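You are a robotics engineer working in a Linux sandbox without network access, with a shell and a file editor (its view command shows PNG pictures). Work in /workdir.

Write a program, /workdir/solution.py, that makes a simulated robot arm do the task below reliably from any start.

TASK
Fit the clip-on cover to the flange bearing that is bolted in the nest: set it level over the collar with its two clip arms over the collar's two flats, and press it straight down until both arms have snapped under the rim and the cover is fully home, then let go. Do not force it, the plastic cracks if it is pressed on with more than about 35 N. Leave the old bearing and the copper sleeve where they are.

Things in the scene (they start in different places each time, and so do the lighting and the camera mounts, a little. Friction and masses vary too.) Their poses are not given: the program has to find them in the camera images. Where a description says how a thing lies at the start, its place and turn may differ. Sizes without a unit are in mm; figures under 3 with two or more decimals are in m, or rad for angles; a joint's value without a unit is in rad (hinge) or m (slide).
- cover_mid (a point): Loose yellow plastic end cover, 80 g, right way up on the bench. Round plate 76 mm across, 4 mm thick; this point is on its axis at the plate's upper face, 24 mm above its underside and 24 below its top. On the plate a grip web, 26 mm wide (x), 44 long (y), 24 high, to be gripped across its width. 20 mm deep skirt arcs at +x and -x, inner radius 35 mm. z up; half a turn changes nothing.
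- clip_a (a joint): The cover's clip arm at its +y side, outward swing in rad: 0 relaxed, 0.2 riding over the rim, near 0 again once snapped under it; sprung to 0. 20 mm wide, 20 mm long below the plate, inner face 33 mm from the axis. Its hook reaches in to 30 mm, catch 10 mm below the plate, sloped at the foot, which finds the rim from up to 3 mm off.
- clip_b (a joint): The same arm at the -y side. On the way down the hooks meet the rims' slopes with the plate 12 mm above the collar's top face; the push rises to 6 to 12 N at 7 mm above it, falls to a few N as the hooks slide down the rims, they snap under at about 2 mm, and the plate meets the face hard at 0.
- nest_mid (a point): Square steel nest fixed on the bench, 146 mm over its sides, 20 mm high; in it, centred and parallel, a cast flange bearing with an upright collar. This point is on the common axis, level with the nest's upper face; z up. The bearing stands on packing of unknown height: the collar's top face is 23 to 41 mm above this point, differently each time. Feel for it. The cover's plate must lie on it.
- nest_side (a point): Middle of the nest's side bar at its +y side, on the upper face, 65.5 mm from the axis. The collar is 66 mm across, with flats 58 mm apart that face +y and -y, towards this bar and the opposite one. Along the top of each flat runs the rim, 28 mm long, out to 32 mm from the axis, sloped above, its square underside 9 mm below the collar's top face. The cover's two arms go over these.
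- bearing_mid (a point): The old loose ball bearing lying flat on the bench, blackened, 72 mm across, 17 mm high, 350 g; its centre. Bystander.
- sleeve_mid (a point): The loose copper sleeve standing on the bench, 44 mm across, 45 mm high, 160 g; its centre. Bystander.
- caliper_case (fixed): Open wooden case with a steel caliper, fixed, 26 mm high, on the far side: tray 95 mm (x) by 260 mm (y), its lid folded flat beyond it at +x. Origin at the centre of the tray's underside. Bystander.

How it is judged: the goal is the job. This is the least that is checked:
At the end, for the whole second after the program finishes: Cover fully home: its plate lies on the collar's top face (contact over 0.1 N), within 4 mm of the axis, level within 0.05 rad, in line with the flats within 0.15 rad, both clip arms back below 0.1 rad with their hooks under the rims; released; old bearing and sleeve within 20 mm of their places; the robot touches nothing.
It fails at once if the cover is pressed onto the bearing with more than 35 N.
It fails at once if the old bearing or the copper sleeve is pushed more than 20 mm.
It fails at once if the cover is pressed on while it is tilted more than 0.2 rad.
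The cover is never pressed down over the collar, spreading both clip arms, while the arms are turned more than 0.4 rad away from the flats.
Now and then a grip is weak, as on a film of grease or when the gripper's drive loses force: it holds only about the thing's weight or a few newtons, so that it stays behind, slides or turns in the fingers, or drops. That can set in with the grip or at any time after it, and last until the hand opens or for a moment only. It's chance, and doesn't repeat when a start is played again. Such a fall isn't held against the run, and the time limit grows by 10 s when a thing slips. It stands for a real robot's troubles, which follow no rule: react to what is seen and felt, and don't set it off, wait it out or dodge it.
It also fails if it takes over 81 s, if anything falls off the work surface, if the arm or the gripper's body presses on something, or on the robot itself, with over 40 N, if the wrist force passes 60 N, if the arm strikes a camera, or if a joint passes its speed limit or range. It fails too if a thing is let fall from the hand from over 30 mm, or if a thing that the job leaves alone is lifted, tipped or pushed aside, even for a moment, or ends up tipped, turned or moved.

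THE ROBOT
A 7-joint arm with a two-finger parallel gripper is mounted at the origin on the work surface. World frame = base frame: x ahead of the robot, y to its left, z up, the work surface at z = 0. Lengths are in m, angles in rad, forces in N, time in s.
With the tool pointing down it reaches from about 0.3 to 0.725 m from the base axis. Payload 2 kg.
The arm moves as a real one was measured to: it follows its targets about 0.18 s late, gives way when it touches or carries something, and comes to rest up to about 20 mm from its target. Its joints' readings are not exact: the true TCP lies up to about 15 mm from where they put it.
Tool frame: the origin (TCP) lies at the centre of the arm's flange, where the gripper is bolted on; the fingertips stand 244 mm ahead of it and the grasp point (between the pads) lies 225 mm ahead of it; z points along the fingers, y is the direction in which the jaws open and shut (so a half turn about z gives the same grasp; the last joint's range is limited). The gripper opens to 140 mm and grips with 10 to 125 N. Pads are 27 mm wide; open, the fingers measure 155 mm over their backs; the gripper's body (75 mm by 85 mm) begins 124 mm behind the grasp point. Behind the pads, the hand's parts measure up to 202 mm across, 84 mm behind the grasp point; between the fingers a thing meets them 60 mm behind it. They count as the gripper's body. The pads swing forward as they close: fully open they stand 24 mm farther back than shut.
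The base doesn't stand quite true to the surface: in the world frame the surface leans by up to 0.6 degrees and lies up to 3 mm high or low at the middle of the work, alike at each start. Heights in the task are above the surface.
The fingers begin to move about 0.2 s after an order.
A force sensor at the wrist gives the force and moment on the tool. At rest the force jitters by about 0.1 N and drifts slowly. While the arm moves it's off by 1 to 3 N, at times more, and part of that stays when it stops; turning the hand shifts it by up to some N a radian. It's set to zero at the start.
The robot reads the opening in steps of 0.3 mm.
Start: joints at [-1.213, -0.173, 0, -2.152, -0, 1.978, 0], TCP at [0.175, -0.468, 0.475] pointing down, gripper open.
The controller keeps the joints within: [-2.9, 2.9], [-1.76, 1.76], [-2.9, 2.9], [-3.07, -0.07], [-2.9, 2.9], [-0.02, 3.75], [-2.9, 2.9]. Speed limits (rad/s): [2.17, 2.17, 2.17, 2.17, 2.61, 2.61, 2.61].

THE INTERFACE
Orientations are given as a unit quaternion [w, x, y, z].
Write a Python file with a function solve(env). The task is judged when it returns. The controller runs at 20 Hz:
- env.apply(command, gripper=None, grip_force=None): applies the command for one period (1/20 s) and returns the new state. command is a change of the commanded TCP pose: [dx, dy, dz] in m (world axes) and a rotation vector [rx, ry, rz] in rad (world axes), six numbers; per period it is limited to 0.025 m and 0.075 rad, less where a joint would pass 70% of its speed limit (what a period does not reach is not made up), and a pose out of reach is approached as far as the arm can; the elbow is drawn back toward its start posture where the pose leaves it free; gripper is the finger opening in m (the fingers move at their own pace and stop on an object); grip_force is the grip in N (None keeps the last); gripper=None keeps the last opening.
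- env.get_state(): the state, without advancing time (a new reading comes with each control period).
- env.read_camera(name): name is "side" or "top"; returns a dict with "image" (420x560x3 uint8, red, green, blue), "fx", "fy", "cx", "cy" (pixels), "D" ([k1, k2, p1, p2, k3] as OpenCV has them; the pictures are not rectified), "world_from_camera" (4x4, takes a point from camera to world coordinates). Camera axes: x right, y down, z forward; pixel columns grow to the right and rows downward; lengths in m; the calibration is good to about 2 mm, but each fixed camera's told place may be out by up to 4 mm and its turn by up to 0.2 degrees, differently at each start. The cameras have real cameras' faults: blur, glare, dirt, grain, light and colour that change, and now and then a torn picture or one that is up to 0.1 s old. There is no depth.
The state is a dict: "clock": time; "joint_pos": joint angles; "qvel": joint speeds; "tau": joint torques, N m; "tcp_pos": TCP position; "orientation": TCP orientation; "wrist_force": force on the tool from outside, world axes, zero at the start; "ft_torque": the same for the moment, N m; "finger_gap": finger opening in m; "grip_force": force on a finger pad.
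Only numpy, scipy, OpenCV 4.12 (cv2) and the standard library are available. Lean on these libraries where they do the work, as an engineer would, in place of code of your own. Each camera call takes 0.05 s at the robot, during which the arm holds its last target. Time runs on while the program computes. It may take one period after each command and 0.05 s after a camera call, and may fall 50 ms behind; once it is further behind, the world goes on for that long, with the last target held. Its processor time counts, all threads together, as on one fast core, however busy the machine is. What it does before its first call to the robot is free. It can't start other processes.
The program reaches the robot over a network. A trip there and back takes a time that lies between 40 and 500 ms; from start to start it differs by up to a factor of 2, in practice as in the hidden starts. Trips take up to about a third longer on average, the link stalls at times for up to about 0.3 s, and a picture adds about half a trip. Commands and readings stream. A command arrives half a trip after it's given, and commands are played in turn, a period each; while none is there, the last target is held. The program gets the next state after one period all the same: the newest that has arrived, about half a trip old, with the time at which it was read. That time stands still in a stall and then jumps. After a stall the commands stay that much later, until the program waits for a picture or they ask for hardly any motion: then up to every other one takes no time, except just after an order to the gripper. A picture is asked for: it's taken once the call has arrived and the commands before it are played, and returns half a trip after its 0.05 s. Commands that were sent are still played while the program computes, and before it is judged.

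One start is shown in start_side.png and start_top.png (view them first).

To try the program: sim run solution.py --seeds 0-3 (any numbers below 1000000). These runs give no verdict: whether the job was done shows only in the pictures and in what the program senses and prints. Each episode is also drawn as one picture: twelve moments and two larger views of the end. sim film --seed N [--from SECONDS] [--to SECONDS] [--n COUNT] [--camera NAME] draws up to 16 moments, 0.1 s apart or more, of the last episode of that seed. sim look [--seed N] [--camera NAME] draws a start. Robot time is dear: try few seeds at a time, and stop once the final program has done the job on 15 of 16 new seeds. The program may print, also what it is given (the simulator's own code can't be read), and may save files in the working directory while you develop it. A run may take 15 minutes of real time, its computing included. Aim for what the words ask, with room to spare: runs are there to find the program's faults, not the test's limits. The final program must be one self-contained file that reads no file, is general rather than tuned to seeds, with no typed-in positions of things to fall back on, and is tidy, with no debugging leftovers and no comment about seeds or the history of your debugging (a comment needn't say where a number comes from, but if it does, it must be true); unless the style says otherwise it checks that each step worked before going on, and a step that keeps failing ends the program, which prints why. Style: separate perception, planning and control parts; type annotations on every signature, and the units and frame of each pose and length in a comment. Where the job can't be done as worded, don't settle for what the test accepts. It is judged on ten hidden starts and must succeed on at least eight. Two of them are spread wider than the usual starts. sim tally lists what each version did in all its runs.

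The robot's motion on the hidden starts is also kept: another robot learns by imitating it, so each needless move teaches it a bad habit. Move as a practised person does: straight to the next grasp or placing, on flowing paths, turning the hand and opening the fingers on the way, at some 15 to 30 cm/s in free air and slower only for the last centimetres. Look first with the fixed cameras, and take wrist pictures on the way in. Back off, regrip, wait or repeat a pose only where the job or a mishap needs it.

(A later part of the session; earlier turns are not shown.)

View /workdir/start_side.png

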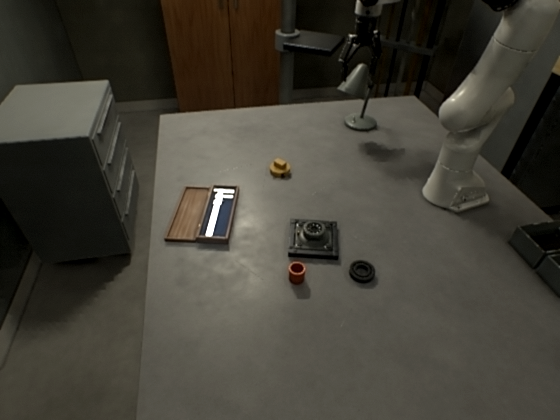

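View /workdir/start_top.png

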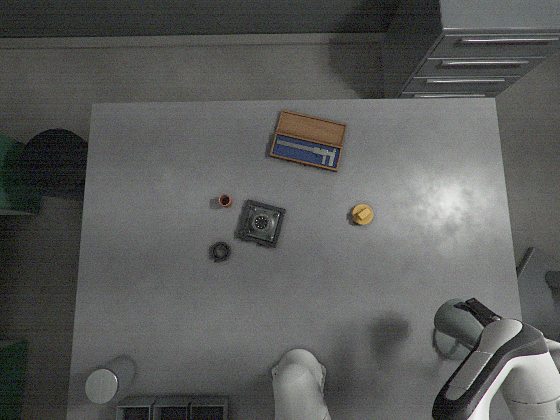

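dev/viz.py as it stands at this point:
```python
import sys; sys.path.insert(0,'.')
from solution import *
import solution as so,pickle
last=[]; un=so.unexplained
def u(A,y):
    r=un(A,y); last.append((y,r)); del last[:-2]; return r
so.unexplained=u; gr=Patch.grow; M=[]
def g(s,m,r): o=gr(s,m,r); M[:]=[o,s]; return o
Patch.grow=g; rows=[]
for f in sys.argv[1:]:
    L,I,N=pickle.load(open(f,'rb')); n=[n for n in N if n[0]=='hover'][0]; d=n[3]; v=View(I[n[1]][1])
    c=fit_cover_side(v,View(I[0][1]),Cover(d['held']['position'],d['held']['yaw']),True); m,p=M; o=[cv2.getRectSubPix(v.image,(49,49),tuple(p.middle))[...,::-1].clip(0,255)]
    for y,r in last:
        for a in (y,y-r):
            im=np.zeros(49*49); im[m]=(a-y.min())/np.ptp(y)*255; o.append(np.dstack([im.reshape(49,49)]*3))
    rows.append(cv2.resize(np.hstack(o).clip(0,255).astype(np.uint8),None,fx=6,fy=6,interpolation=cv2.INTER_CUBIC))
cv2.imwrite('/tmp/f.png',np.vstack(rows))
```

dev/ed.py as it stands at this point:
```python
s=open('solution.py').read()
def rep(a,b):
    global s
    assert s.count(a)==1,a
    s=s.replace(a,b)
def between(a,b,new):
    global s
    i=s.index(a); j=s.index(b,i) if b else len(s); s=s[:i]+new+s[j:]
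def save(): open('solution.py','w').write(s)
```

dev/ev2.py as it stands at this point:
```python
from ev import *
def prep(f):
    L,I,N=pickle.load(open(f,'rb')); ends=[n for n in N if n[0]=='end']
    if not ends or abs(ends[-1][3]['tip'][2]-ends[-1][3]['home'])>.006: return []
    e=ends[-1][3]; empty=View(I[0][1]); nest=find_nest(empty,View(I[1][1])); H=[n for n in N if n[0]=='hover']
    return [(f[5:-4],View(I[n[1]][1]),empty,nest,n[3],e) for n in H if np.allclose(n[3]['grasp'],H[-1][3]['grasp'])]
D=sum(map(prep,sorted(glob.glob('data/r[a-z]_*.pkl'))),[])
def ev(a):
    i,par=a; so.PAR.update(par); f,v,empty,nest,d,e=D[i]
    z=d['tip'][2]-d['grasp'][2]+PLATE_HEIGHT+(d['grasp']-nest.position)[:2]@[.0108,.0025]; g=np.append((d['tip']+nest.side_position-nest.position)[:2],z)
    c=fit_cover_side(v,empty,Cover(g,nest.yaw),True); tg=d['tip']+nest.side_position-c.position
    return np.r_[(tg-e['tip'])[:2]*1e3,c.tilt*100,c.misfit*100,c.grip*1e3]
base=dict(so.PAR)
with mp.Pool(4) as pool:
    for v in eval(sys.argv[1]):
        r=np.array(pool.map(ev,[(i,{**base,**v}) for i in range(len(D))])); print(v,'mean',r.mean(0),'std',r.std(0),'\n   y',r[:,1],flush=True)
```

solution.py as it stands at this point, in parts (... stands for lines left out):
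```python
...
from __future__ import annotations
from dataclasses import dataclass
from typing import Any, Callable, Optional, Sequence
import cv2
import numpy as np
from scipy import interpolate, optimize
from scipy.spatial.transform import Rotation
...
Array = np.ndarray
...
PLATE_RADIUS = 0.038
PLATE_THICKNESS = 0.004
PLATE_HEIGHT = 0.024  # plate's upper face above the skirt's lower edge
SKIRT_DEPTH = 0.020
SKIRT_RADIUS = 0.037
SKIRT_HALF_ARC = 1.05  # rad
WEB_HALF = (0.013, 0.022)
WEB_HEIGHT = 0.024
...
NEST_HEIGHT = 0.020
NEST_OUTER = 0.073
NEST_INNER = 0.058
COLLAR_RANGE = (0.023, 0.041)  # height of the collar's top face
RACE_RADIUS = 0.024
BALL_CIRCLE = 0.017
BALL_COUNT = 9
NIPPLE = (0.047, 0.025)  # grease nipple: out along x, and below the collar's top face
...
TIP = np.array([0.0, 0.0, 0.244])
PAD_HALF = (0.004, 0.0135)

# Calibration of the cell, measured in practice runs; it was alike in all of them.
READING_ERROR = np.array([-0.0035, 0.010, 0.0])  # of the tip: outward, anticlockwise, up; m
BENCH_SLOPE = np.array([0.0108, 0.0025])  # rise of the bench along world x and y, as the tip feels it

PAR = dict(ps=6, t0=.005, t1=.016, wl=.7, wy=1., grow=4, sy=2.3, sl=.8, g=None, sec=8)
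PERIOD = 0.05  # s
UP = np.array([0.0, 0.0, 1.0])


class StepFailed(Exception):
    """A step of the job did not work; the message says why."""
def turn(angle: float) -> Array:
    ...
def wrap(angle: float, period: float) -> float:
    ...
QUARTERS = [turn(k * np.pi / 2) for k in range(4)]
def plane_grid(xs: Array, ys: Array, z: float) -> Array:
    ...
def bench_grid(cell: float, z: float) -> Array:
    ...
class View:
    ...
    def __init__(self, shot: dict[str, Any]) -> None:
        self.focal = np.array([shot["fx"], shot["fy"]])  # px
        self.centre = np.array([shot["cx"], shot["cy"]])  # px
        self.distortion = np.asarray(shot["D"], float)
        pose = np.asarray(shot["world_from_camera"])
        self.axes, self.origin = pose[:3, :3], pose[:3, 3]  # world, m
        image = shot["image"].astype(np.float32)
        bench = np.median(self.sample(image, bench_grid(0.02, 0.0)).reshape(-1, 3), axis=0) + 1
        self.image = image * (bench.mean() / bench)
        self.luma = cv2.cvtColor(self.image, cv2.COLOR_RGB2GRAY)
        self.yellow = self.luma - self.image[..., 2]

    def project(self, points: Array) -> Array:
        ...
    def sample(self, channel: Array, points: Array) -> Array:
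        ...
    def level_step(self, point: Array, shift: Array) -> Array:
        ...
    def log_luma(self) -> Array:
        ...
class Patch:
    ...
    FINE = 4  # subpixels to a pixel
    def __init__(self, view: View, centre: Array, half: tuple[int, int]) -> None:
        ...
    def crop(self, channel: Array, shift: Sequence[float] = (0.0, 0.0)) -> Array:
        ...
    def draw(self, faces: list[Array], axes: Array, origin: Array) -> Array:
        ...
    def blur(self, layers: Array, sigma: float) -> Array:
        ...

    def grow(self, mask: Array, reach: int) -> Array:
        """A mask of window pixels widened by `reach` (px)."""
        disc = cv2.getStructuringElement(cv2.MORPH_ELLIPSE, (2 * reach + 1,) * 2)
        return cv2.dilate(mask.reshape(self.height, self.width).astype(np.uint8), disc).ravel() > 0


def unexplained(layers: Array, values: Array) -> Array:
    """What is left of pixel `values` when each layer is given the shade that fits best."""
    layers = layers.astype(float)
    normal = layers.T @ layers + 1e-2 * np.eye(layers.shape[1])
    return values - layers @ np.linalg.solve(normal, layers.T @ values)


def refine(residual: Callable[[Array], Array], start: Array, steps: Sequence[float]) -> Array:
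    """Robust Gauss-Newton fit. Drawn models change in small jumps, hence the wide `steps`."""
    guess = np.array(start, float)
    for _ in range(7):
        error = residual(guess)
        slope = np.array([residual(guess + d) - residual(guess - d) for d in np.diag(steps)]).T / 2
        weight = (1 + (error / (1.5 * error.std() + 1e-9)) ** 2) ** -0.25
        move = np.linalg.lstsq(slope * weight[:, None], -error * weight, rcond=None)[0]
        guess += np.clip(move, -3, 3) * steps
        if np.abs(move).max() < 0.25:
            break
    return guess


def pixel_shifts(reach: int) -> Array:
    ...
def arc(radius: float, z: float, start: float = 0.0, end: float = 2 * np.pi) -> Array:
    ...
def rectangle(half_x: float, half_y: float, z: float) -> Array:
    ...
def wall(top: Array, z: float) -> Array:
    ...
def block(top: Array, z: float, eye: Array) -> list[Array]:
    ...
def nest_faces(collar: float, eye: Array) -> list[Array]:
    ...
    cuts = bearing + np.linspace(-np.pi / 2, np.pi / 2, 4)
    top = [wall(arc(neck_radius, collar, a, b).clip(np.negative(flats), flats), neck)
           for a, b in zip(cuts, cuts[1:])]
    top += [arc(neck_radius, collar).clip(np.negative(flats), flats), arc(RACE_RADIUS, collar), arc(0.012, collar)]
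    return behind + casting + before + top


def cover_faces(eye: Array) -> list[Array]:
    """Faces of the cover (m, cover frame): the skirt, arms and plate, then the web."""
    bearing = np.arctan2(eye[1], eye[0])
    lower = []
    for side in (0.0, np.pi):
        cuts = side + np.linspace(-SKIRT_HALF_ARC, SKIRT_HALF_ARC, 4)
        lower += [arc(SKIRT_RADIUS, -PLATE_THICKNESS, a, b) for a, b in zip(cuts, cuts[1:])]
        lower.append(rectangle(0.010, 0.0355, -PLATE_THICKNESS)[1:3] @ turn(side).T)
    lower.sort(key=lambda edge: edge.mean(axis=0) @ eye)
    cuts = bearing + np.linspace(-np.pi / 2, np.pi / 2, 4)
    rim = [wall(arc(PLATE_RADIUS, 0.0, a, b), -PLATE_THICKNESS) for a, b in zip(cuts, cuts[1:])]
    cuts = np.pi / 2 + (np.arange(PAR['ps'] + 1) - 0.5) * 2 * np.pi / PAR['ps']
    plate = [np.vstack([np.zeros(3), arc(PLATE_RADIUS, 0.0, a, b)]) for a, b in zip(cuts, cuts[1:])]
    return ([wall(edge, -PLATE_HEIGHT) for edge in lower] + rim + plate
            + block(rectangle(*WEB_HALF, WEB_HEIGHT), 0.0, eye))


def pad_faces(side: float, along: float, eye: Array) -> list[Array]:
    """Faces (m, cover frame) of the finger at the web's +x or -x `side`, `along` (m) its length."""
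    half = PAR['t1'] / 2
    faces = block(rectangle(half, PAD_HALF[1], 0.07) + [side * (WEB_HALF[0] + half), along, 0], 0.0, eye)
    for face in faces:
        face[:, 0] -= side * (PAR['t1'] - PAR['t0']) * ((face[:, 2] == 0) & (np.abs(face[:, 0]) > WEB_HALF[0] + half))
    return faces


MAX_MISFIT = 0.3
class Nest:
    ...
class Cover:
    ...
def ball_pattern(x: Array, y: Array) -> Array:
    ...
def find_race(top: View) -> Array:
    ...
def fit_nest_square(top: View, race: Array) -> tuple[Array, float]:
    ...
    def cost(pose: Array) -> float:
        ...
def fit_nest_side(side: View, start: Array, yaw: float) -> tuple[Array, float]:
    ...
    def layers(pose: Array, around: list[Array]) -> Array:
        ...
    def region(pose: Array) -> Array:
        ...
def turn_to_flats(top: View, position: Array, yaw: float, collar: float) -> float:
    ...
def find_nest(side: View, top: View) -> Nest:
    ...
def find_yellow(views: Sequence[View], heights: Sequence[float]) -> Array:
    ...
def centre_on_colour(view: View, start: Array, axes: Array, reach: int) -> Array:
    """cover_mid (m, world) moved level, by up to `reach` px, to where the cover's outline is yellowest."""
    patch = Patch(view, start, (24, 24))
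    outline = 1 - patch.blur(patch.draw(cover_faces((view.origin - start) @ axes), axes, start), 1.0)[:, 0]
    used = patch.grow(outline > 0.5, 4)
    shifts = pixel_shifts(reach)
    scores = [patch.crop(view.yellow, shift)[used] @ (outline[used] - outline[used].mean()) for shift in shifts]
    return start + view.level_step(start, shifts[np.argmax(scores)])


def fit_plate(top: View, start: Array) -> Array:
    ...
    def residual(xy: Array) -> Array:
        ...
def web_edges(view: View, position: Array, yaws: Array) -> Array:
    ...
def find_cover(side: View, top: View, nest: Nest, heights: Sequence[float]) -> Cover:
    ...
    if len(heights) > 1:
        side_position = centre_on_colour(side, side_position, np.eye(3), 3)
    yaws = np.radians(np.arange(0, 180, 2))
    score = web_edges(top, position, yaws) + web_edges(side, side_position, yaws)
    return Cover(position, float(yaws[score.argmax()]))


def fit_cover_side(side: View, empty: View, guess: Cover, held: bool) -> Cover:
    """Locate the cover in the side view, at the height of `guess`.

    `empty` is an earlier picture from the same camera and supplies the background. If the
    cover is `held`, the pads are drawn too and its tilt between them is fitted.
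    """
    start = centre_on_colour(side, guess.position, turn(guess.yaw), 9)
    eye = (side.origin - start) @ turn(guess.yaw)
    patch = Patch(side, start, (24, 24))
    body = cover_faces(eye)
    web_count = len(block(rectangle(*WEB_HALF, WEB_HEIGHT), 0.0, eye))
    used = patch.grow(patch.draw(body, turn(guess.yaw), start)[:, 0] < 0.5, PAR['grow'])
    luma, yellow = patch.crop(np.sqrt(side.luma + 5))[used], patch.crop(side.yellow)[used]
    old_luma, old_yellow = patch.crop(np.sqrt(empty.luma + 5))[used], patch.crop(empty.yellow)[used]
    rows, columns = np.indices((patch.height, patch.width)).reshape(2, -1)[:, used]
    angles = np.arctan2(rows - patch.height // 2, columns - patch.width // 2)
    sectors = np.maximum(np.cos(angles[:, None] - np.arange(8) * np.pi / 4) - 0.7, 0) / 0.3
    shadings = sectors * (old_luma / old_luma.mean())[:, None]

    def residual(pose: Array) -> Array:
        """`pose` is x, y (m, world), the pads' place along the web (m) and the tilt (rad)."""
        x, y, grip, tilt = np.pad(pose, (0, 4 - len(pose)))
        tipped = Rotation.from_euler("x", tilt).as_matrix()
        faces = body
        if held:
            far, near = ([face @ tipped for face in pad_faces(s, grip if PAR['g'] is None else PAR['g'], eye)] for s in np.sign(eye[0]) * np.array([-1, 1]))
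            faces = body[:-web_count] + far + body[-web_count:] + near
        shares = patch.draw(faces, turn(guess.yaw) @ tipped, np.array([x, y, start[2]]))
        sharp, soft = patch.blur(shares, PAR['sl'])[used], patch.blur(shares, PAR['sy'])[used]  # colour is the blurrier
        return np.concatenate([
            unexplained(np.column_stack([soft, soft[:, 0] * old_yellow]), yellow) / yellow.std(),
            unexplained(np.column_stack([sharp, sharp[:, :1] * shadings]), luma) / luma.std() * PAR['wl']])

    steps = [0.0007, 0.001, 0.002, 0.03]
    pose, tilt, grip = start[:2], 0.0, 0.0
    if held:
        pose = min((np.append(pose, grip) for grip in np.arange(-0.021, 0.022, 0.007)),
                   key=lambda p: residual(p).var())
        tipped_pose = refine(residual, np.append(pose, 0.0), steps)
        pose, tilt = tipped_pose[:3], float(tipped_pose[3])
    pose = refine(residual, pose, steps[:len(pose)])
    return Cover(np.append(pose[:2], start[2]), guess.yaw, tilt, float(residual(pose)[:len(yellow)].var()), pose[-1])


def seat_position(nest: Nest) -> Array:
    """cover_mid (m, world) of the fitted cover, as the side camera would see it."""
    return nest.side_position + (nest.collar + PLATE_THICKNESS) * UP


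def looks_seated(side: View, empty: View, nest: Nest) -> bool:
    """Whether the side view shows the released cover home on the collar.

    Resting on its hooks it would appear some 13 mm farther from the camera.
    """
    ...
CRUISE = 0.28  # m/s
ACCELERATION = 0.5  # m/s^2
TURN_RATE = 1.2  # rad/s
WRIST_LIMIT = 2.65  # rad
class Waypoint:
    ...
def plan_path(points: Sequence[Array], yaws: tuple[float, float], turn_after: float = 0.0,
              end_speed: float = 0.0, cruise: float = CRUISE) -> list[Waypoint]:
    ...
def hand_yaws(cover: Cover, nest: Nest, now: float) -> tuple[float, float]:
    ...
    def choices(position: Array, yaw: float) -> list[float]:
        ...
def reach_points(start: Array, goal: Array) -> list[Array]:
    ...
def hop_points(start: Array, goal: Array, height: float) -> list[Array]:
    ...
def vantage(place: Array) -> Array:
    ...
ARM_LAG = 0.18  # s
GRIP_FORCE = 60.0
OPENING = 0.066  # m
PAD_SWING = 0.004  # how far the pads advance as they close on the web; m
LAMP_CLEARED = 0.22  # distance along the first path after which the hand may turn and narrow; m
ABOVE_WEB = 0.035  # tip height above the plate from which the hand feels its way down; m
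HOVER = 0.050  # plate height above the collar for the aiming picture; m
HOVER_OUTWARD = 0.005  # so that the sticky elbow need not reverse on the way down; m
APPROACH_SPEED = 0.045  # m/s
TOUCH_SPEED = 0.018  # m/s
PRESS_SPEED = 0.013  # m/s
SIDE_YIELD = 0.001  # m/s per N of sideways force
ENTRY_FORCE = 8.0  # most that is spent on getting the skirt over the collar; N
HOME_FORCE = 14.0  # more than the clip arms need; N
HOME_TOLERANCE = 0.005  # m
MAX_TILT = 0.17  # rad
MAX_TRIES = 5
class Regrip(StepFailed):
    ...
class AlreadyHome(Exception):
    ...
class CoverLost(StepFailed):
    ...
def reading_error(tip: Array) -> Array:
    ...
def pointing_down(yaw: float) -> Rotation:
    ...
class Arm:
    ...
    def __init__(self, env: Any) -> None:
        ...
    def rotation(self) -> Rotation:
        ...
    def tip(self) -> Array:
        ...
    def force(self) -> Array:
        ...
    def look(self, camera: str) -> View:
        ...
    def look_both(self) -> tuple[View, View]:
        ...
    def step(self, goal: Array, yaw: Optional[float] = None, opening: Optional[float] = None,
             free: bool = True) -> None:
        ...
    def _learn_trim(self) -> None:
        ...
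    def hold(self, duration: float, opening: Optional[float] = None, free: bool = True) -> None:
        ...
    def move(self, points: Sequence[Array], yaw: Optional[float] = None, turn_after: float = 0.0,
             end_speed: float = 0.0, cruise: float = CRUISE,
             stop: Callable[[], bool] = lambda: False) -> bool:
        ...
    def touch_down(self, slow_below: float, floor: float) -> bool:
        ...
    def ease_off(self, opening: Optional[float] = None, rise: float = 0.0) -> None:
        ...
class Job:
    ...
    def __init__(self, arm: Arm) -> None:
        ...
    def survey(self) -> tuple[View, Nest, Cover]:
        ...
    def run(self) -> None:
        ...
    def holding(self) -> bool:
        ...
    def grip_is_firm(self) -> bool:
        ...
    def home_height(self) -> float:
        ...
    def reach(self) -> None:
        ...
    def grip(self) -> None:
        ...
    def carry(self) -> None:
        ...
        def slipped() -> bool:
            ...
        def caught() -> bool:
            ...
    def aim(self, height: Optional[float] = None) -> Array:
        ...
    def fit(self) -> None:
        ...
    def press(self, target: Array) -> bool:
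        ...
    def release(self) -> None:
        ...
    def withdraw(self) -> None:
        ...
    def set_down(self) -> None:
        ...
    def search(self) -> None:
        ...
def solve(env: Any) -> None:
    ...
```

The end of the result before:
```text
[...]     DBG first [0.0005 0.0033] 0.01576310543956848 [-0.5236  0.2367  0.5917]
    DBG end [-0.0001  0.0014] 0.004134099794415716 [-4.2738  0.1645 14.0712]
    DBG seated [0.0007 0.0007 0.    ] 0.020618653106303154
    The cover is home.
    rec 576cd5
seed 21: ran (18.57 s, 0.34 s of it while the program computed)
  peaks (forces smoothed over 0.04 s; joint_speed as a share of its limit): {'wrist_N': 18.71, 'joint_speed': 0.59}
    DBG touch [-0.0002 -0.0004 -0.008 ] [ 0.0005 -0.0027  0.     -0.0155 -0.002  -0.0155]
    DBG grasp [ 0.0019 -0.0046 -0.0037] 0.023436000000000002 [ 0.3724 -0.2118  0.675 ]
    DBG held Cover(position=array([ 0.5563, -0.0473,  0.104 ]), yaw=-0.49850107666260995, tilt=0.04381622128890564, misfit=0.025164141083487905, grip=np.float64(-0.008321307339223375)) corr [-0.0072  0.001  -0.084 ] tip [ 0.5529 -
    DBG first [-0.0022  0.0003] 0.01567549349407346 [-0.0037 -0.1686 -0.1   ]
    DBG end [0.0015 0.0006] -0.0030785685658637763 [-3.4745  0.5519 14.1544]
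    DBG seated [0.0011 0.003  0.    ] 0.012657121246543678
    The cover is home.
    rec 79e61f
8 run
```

```bash
cd /workdir; python3 dev/viz.py data/rc_{07c56b,576cd5,cddd4d,be14d6}.pkl; python3 dev/a5.py c data/rc_{07c56b,576cd5}.pkl;  python3 dev/a5.py data/rc_576cd5.pkl /tmp/g.png 4 22
```

View /tmp/f.png

View /tmp/h.png

View /tmp/g.png

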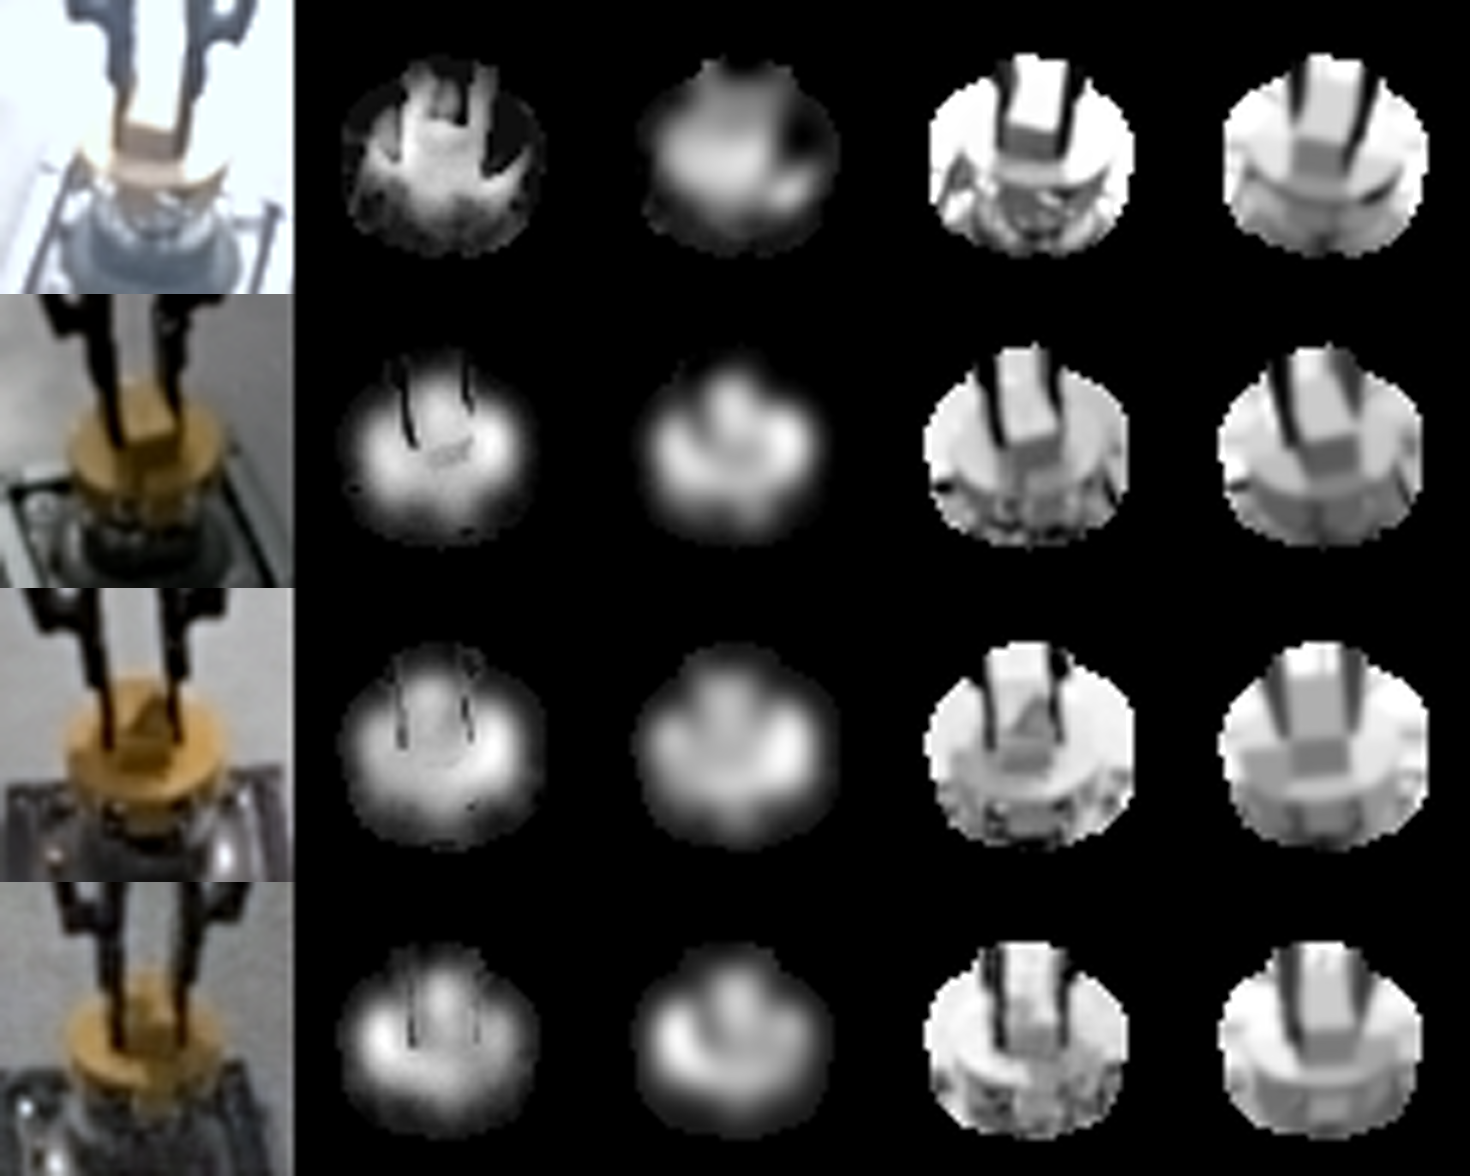

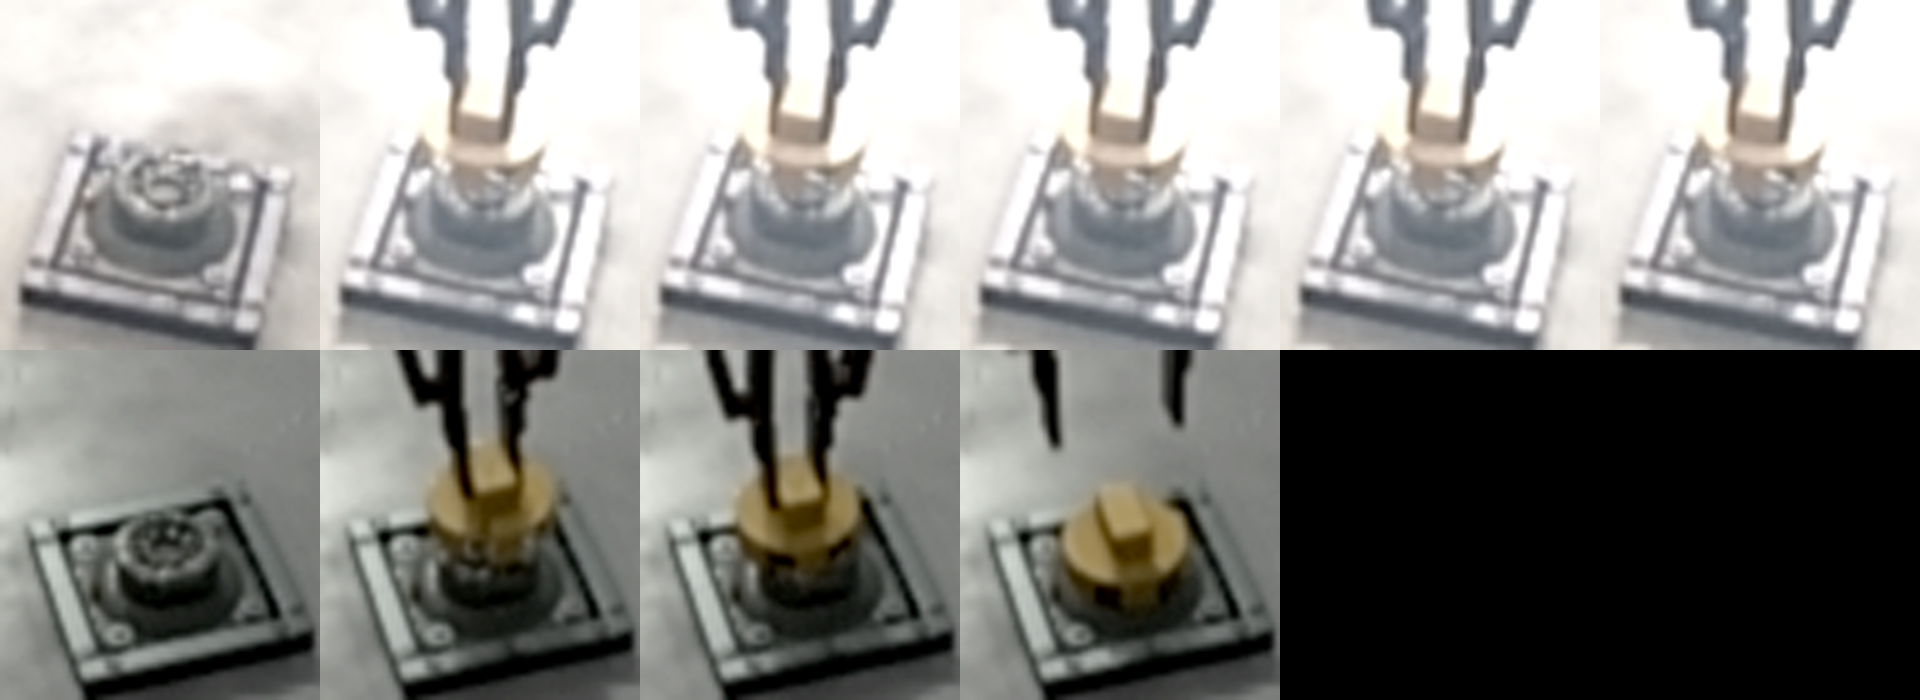

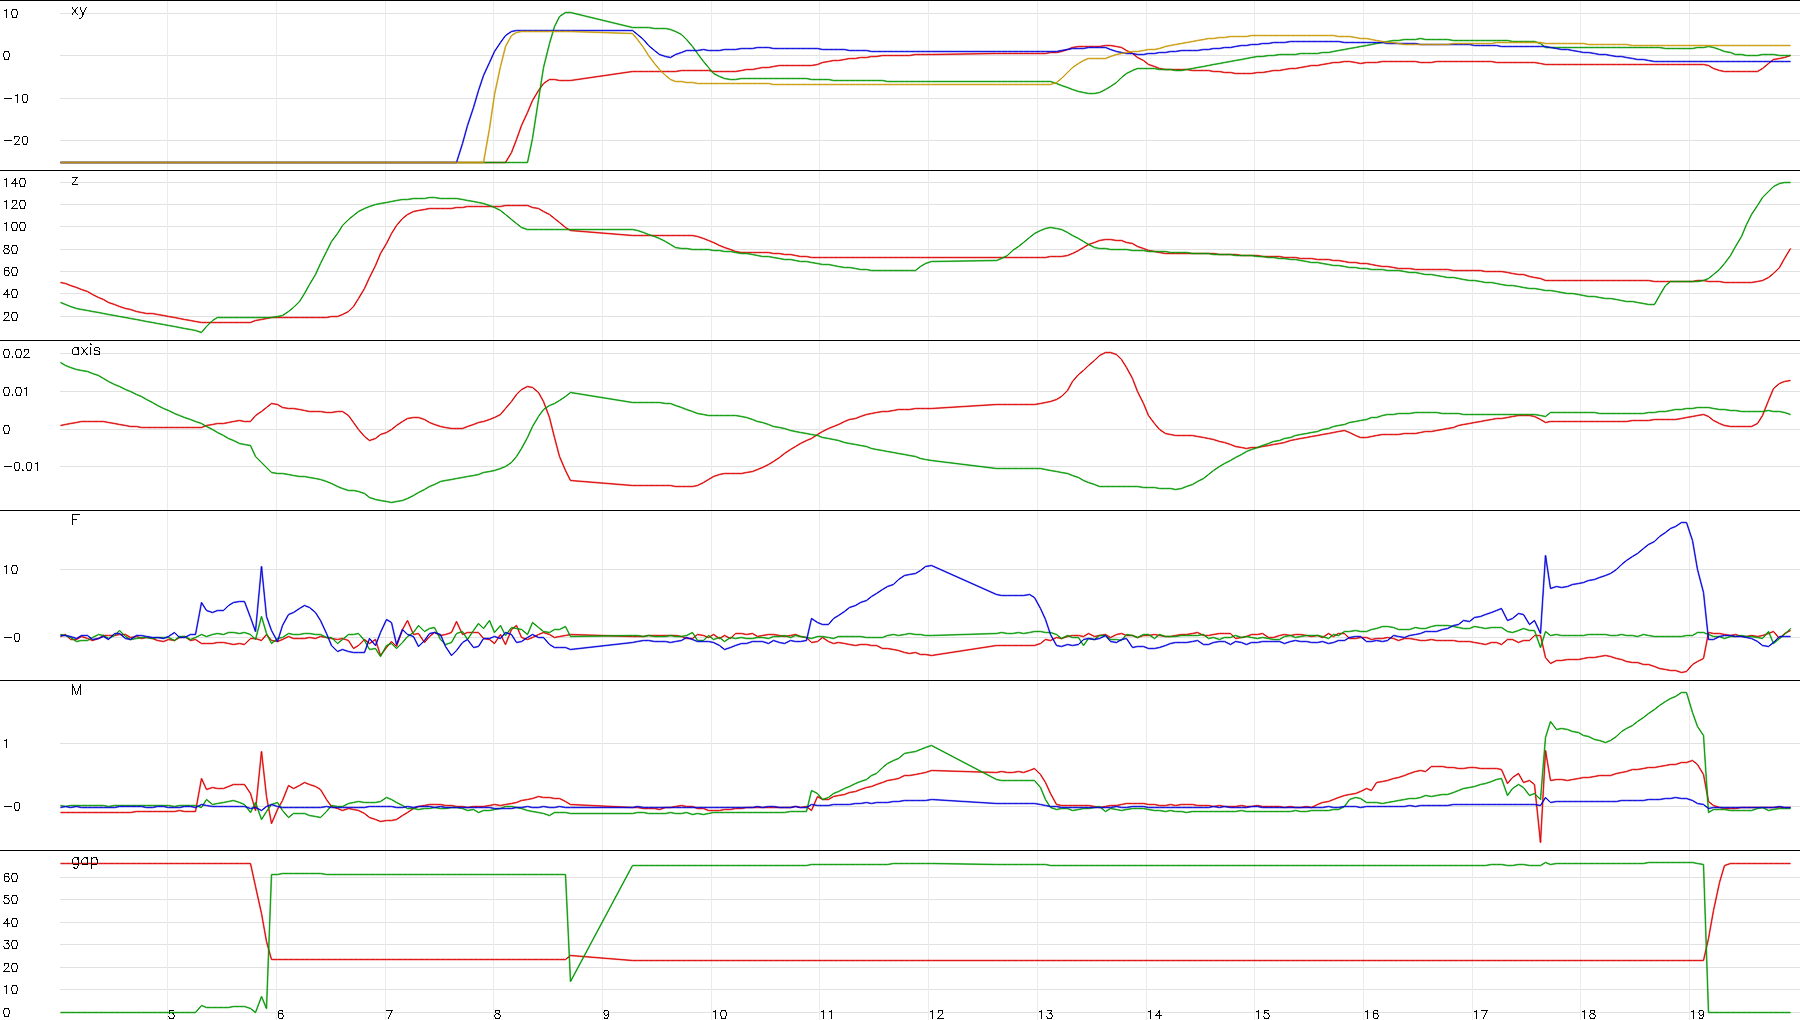

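```bash
cd /workdir; python3 - <<'E'
import sys; sys.path.insert(0,'dev')
from ed import *
rep("        self.yellow = self.luma - self.image[..., 2]\n","        self.yellow = self.luma - self.image[..., 2]\n        self.unclipped = np.clip((250 - image.max(axis=2)) / 15, 0.1, 1.0)  # low where colour is washed out\n")
between("def unexplained","def refine",'''def unexplained(layers: Array, values: Array, stiffness: float | Array = 0.01) -> Array:
    """What is left of pixel `values` when each layer is given the shade that fits best.

    `stiffness`, for all layers or for each, draws the shades towards zero.
    """
    layers = layers.astype(float)
    normal = layers.T @ layers + stiffness * np.eye(layers.shape[1])
    return values - layers @ np.linalg.solve(normal, layers.T @ values)


''')
between("def fit_cover_side","def seat_position",'''def fit_cover_side(side: View, empty: View, guess: Cover, held: bool) -> Cover:
    """Locate the cover in the side view, at the height of `guess`.

    `empty` is an earlier picture from the same camera and supplies the background. If the
    cover is `held`, the fingers are drawn too and it is checked for a tilt between them.
    """
    axes = turn(guess.yaw)
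    start = centre_on_colour(side, guess.position, axes, 9)
    eye = (side.origin - start) @ axes
    patch = Patch(side, start, (24, 24))
    skirt, plate, web = cover_parts(eye)
    used = patch.grow(patch.draw(skirt + plate + web, axes, start)[:, 0] < 0.5, PAR['grow'])
    luma, old_luma = (patch.crop(np.sqrt(view.luma + 5))[used] for view in (side, empty))
    yellow, old_yellow = (patch.crop(view.yellow)[used] for view in (side, empty))
    clear = patch.crop(side.unclipped)[used] ** PAR['clip']
    rows, columns = np.indices((patch.height, patch.width)).reshape(2, -1)[:, used]
    angles = np.arctan2(rows - patch.height // 2, columns - patch.width // 2)
    sectors = np.maximum(np.cos(angles[:, None] - np.arange(8) * np.pi / 4) - 0.7, 0) / 0.3
    background = sectors * (old_luma / old_luma.mean())[:, None]  # shadows dim it by sectors

    def residual(pose: Array, tilt: float = 0.0) -> Array:
        """`pose` is x, y (m, world) and the fingers' place along the web (m); `tilt` in rad."""
        tipped = Rotation.from_euler("x", tilt).as_matrix()
        far, near = ([face @ tipped for face in finger_faces(s, pose[2], eye)] if held else []
                     for s in np.sign(eye[0]) * np.array([-1, 1]))
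        parts = [skirt, plate, far, web[:-1], web[-1:], near]
        shares = patch.draw(sum(parts, []), axes @ tipped, np.append(pose[:2], start[2]))
        kinds = np.repeat([0, 1, 2, 3, 4, 2, 3], [1] + [len(part) for part in parts])
        shares = np.column_stack([shares @ np.eye(5, dtype=np.float32)[kinds], shares[:, 1:]])
        sharp, soft = patch.blur(shares, PAR['sl'])[used], patch.blur(shares, PAR['sy'])[used]  # colour is the blurrier
        stiff = lambda n, lam: np.concatenate([np.full(n + 5, 0.01), np.full(len(kinds) - 1, lam)])
        return np.concatenate([
            unexplained(np.column_stack([soft[:, 0] * old_yellow, soft]) * clear[:, None], yellow * clear, stiff(1, PAR['ly'])) / yellow.std(),
            unexplained(np.column_stack([sharp[:, :1] * background, sharp]), luma, stiff(8, PAR['ll'])) / luma.std() * PAR['wl']])

    def best(tilt: float, pose: Array) -> Array:
        return refine(lambda p: residual(p, tilt), pose, PAR['st'])

    pose = min((np.append(start[:2], along) for along in np.linspace(-0.014, 0.014, 5 if held else 1)),
               key=lambda p: residual(p).var())
    pose = best(0.0, pose)
    error = residual(pose)
    tilt = 0.0
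    if held and PAR['tilt']:
        tilt = [residual(best(t, pose), t).var() / error.var() for t in (-0.25, 0.25)]
    return Cover(np.append(pose[:2], start[2]), guess.yaw, tilt, float(error[:len(yellow)].var()), pose[2])


''')
rep("def pad_faces","def finger_faces")
rep('''def cover_faces(eye: Array) -> list[Array]:
    """Faces of the cover (m, cover frame): the skirt, arms and plate, then the web."""''','''def cover_parts(eye: Array) -> tuple[list[Array], list[Array], list[Array]]:
    """Faces (m, cover frame) of the skirt with the arms, of the plate's top and of the web."""''')
rep('''+ rim + plate
            + block(rectangle(*WEB_HALF, WEB_HEIGHT), 0.0, eye))''','''+ rim, plate,
            block(rectangle(*WEB_HALF, WEB_HEIGHT), 0.0, eye))''')
rep("    outline = 1 - patch.blur(patch.draw(cover_faces((view.origin - start) @ axes), axes, start), 1.0)[:, 0]","    faces = sum(cover_parts((view.origin - start) @ axes), [])\n    outline = 1 - patch.blur(patch.draw(faces, axes, start), 1.0)[:, 0]")
rep("PAR = dict(","PAR = dict(clip=1, ly=.01, ll=.01, tilt=0, st=[.0007,.001,.002], ")
save()
s=open('dev/ev2.py').read()
s=s.replace("if np.allclose(n[3]['grasp'],H[-1][3]['grasp'])]","if np.allclose(n[3]['grasp'],H[-1][3]['grasp']) and '576cd5' not in f]").replace("c.tilt*100,","").replace("r.std(0),","r.std(0),'max',abs(r[:,:2]).max(0),").replace("'\\n   y',r[:,1],","*(['\\n   y',r[:,1]] if len(sys.argv)>2 else []),")
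open('dev/ev2.py','w').write(s)
E
OPENBLAS_NUM_THREADS=1 python3 dev/ev2.py "[{},dict(clip=0),dict(ly=1),dict(ly=10),dict(ly=1,ll=1),dict(ly=3,ll=3),dict(ly=10,ll=10),dict(ly=1,ll=1,wl=1.4),dict(ly=1,ll=1,wl=.35),dict(ly=1,ll=1,wl=.01),dict(ly=1,ll=1,wl=10),dict(ly=1,ll=1,ps=1),dict(ly=1,ll=1,t0=.005,t1=.011),dict(ly=1,ll=1,t0=.004,t1=.022),dict(ly=1,ll=1,sl=.6),dict(ly=1,ll=1,sy=3),dict(ly=1,ll=1,sy=1.7),dict(ly=1,ll=1,grow=2),dict(ly=1,ll=1,st=[.001,.0015,.003])]"
```

```text
{} mean [-0.2 -1.1  3.8 -0.2] std [1.2 1.9 3.3 8.7] max [2.5 5.2]
{'clip': 0} mean [-0.2 -1.2  4.  -0.3] std [1.1 1.7 3.2 8.4] max [2.5 5.2]
{'ly': 1} mean [-0.3 -1.3  4.3 -0.1] std [0.9 1.6 3.3 8.2] max [1.9 4.8]
{'ly': 10} mean [-0.2 -0.8  6.1  0.3] std [1.1 1.5 3.3 8.9] max [2.2 4.2]
{'ly': 1, 'll': 1} mean [-0.2 -1.   4.3  0.2] std [0.9 1.8 3.3 8.4] max [1.8 4. ]
{'ly': 3, 'll': 3} mean [-0.  -0.6  4.9  1.3] std [1.  1.5 3.3 7.9] max [2.4 4.5]
{'ly': 10, 'll': 10} mean [-0.3 -0.6  6.1  0.9] std [1.2 1.6 3.2 8.6] max [2.2 4.3]
{'ly': 1, 'll': 1, 'wl': 1.4} mean [-0.2 -1.1  4.5 -0.5] std [1.3 1.7 3.4 8.7] max [2.3 5.3]
{'ly': 1, 'll': 1, 'wl': 0.35} mean [-0.1 -0.8  4.2  0.6] std [0.9 1.5 3.2 8.3] max [2.3 3.1]
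{'ly': 1, 'll': 1, 'wl': 0.01} mean [-0.1 -0.8  4.2  0.5] std [ 1.   2.1  3.2 10.1] max [2.5 3.8]
{'ly': 1, 'll': 1, 'wl': 10} mean [ 0.  -0.2  4.8  0. ] std [1.6 2.2 3.7 9.8] max [3.1 5.2]
{'ly': 1, 'll': 1, 'ps': 1} mean [-0.  -0.7  6.   3.1] std [ 1.2  1.9  3.2 10.5] max [2.2 5.6]
{'ly': 1, 'll': 1, 't0': 0.005, 't1': 0.011} mean [-0.1 -1.2  4.2  1.4] std [0.9 1.5 3.3 6.8] max [1.6 4. ]
{'ly': 1, 'll': 1, 't0': 0.004, 't1': 0.022} mean [-0.3 -0.6  4.5 -1.7] std [ 1.   2.   3.5 11.4] max [1.7 4.6]
{'ly': 1, 'll': 1, 'sl': 0.6} mean [-0.1 -0.6  4.3  0.8] std [0.9 1.8 3.3 7.8] max [1.6 4.5]
{'ly': 1, 'll': 1, 'sy': 3} mean [-0.1 -1.1  5.3  1.5] std [1.  1.6 3.9 7.8] max [1.9 5.2]
{'ly': 1, 'll': 1, 'sy': 1.7} mean [-0.2 -0.8  5.  -0.9] std [1.  1.7 2.9 8.9] max [2.4 4.1]
{'ly': 1, 'll': 1, 'grow': 2} mean [-0.1 -1.   5.9  3. ] std [1.  1.5 4.7 7.7] max [2.  4.4]
{'ly': 1, 'll': 1, 'st': [0.001, 0.0015, 0.003]} mean [-0.2 -1.   4.3 -0.3] std [0.9 1.4 3.3 8.1] max [1.9 3.9]
```

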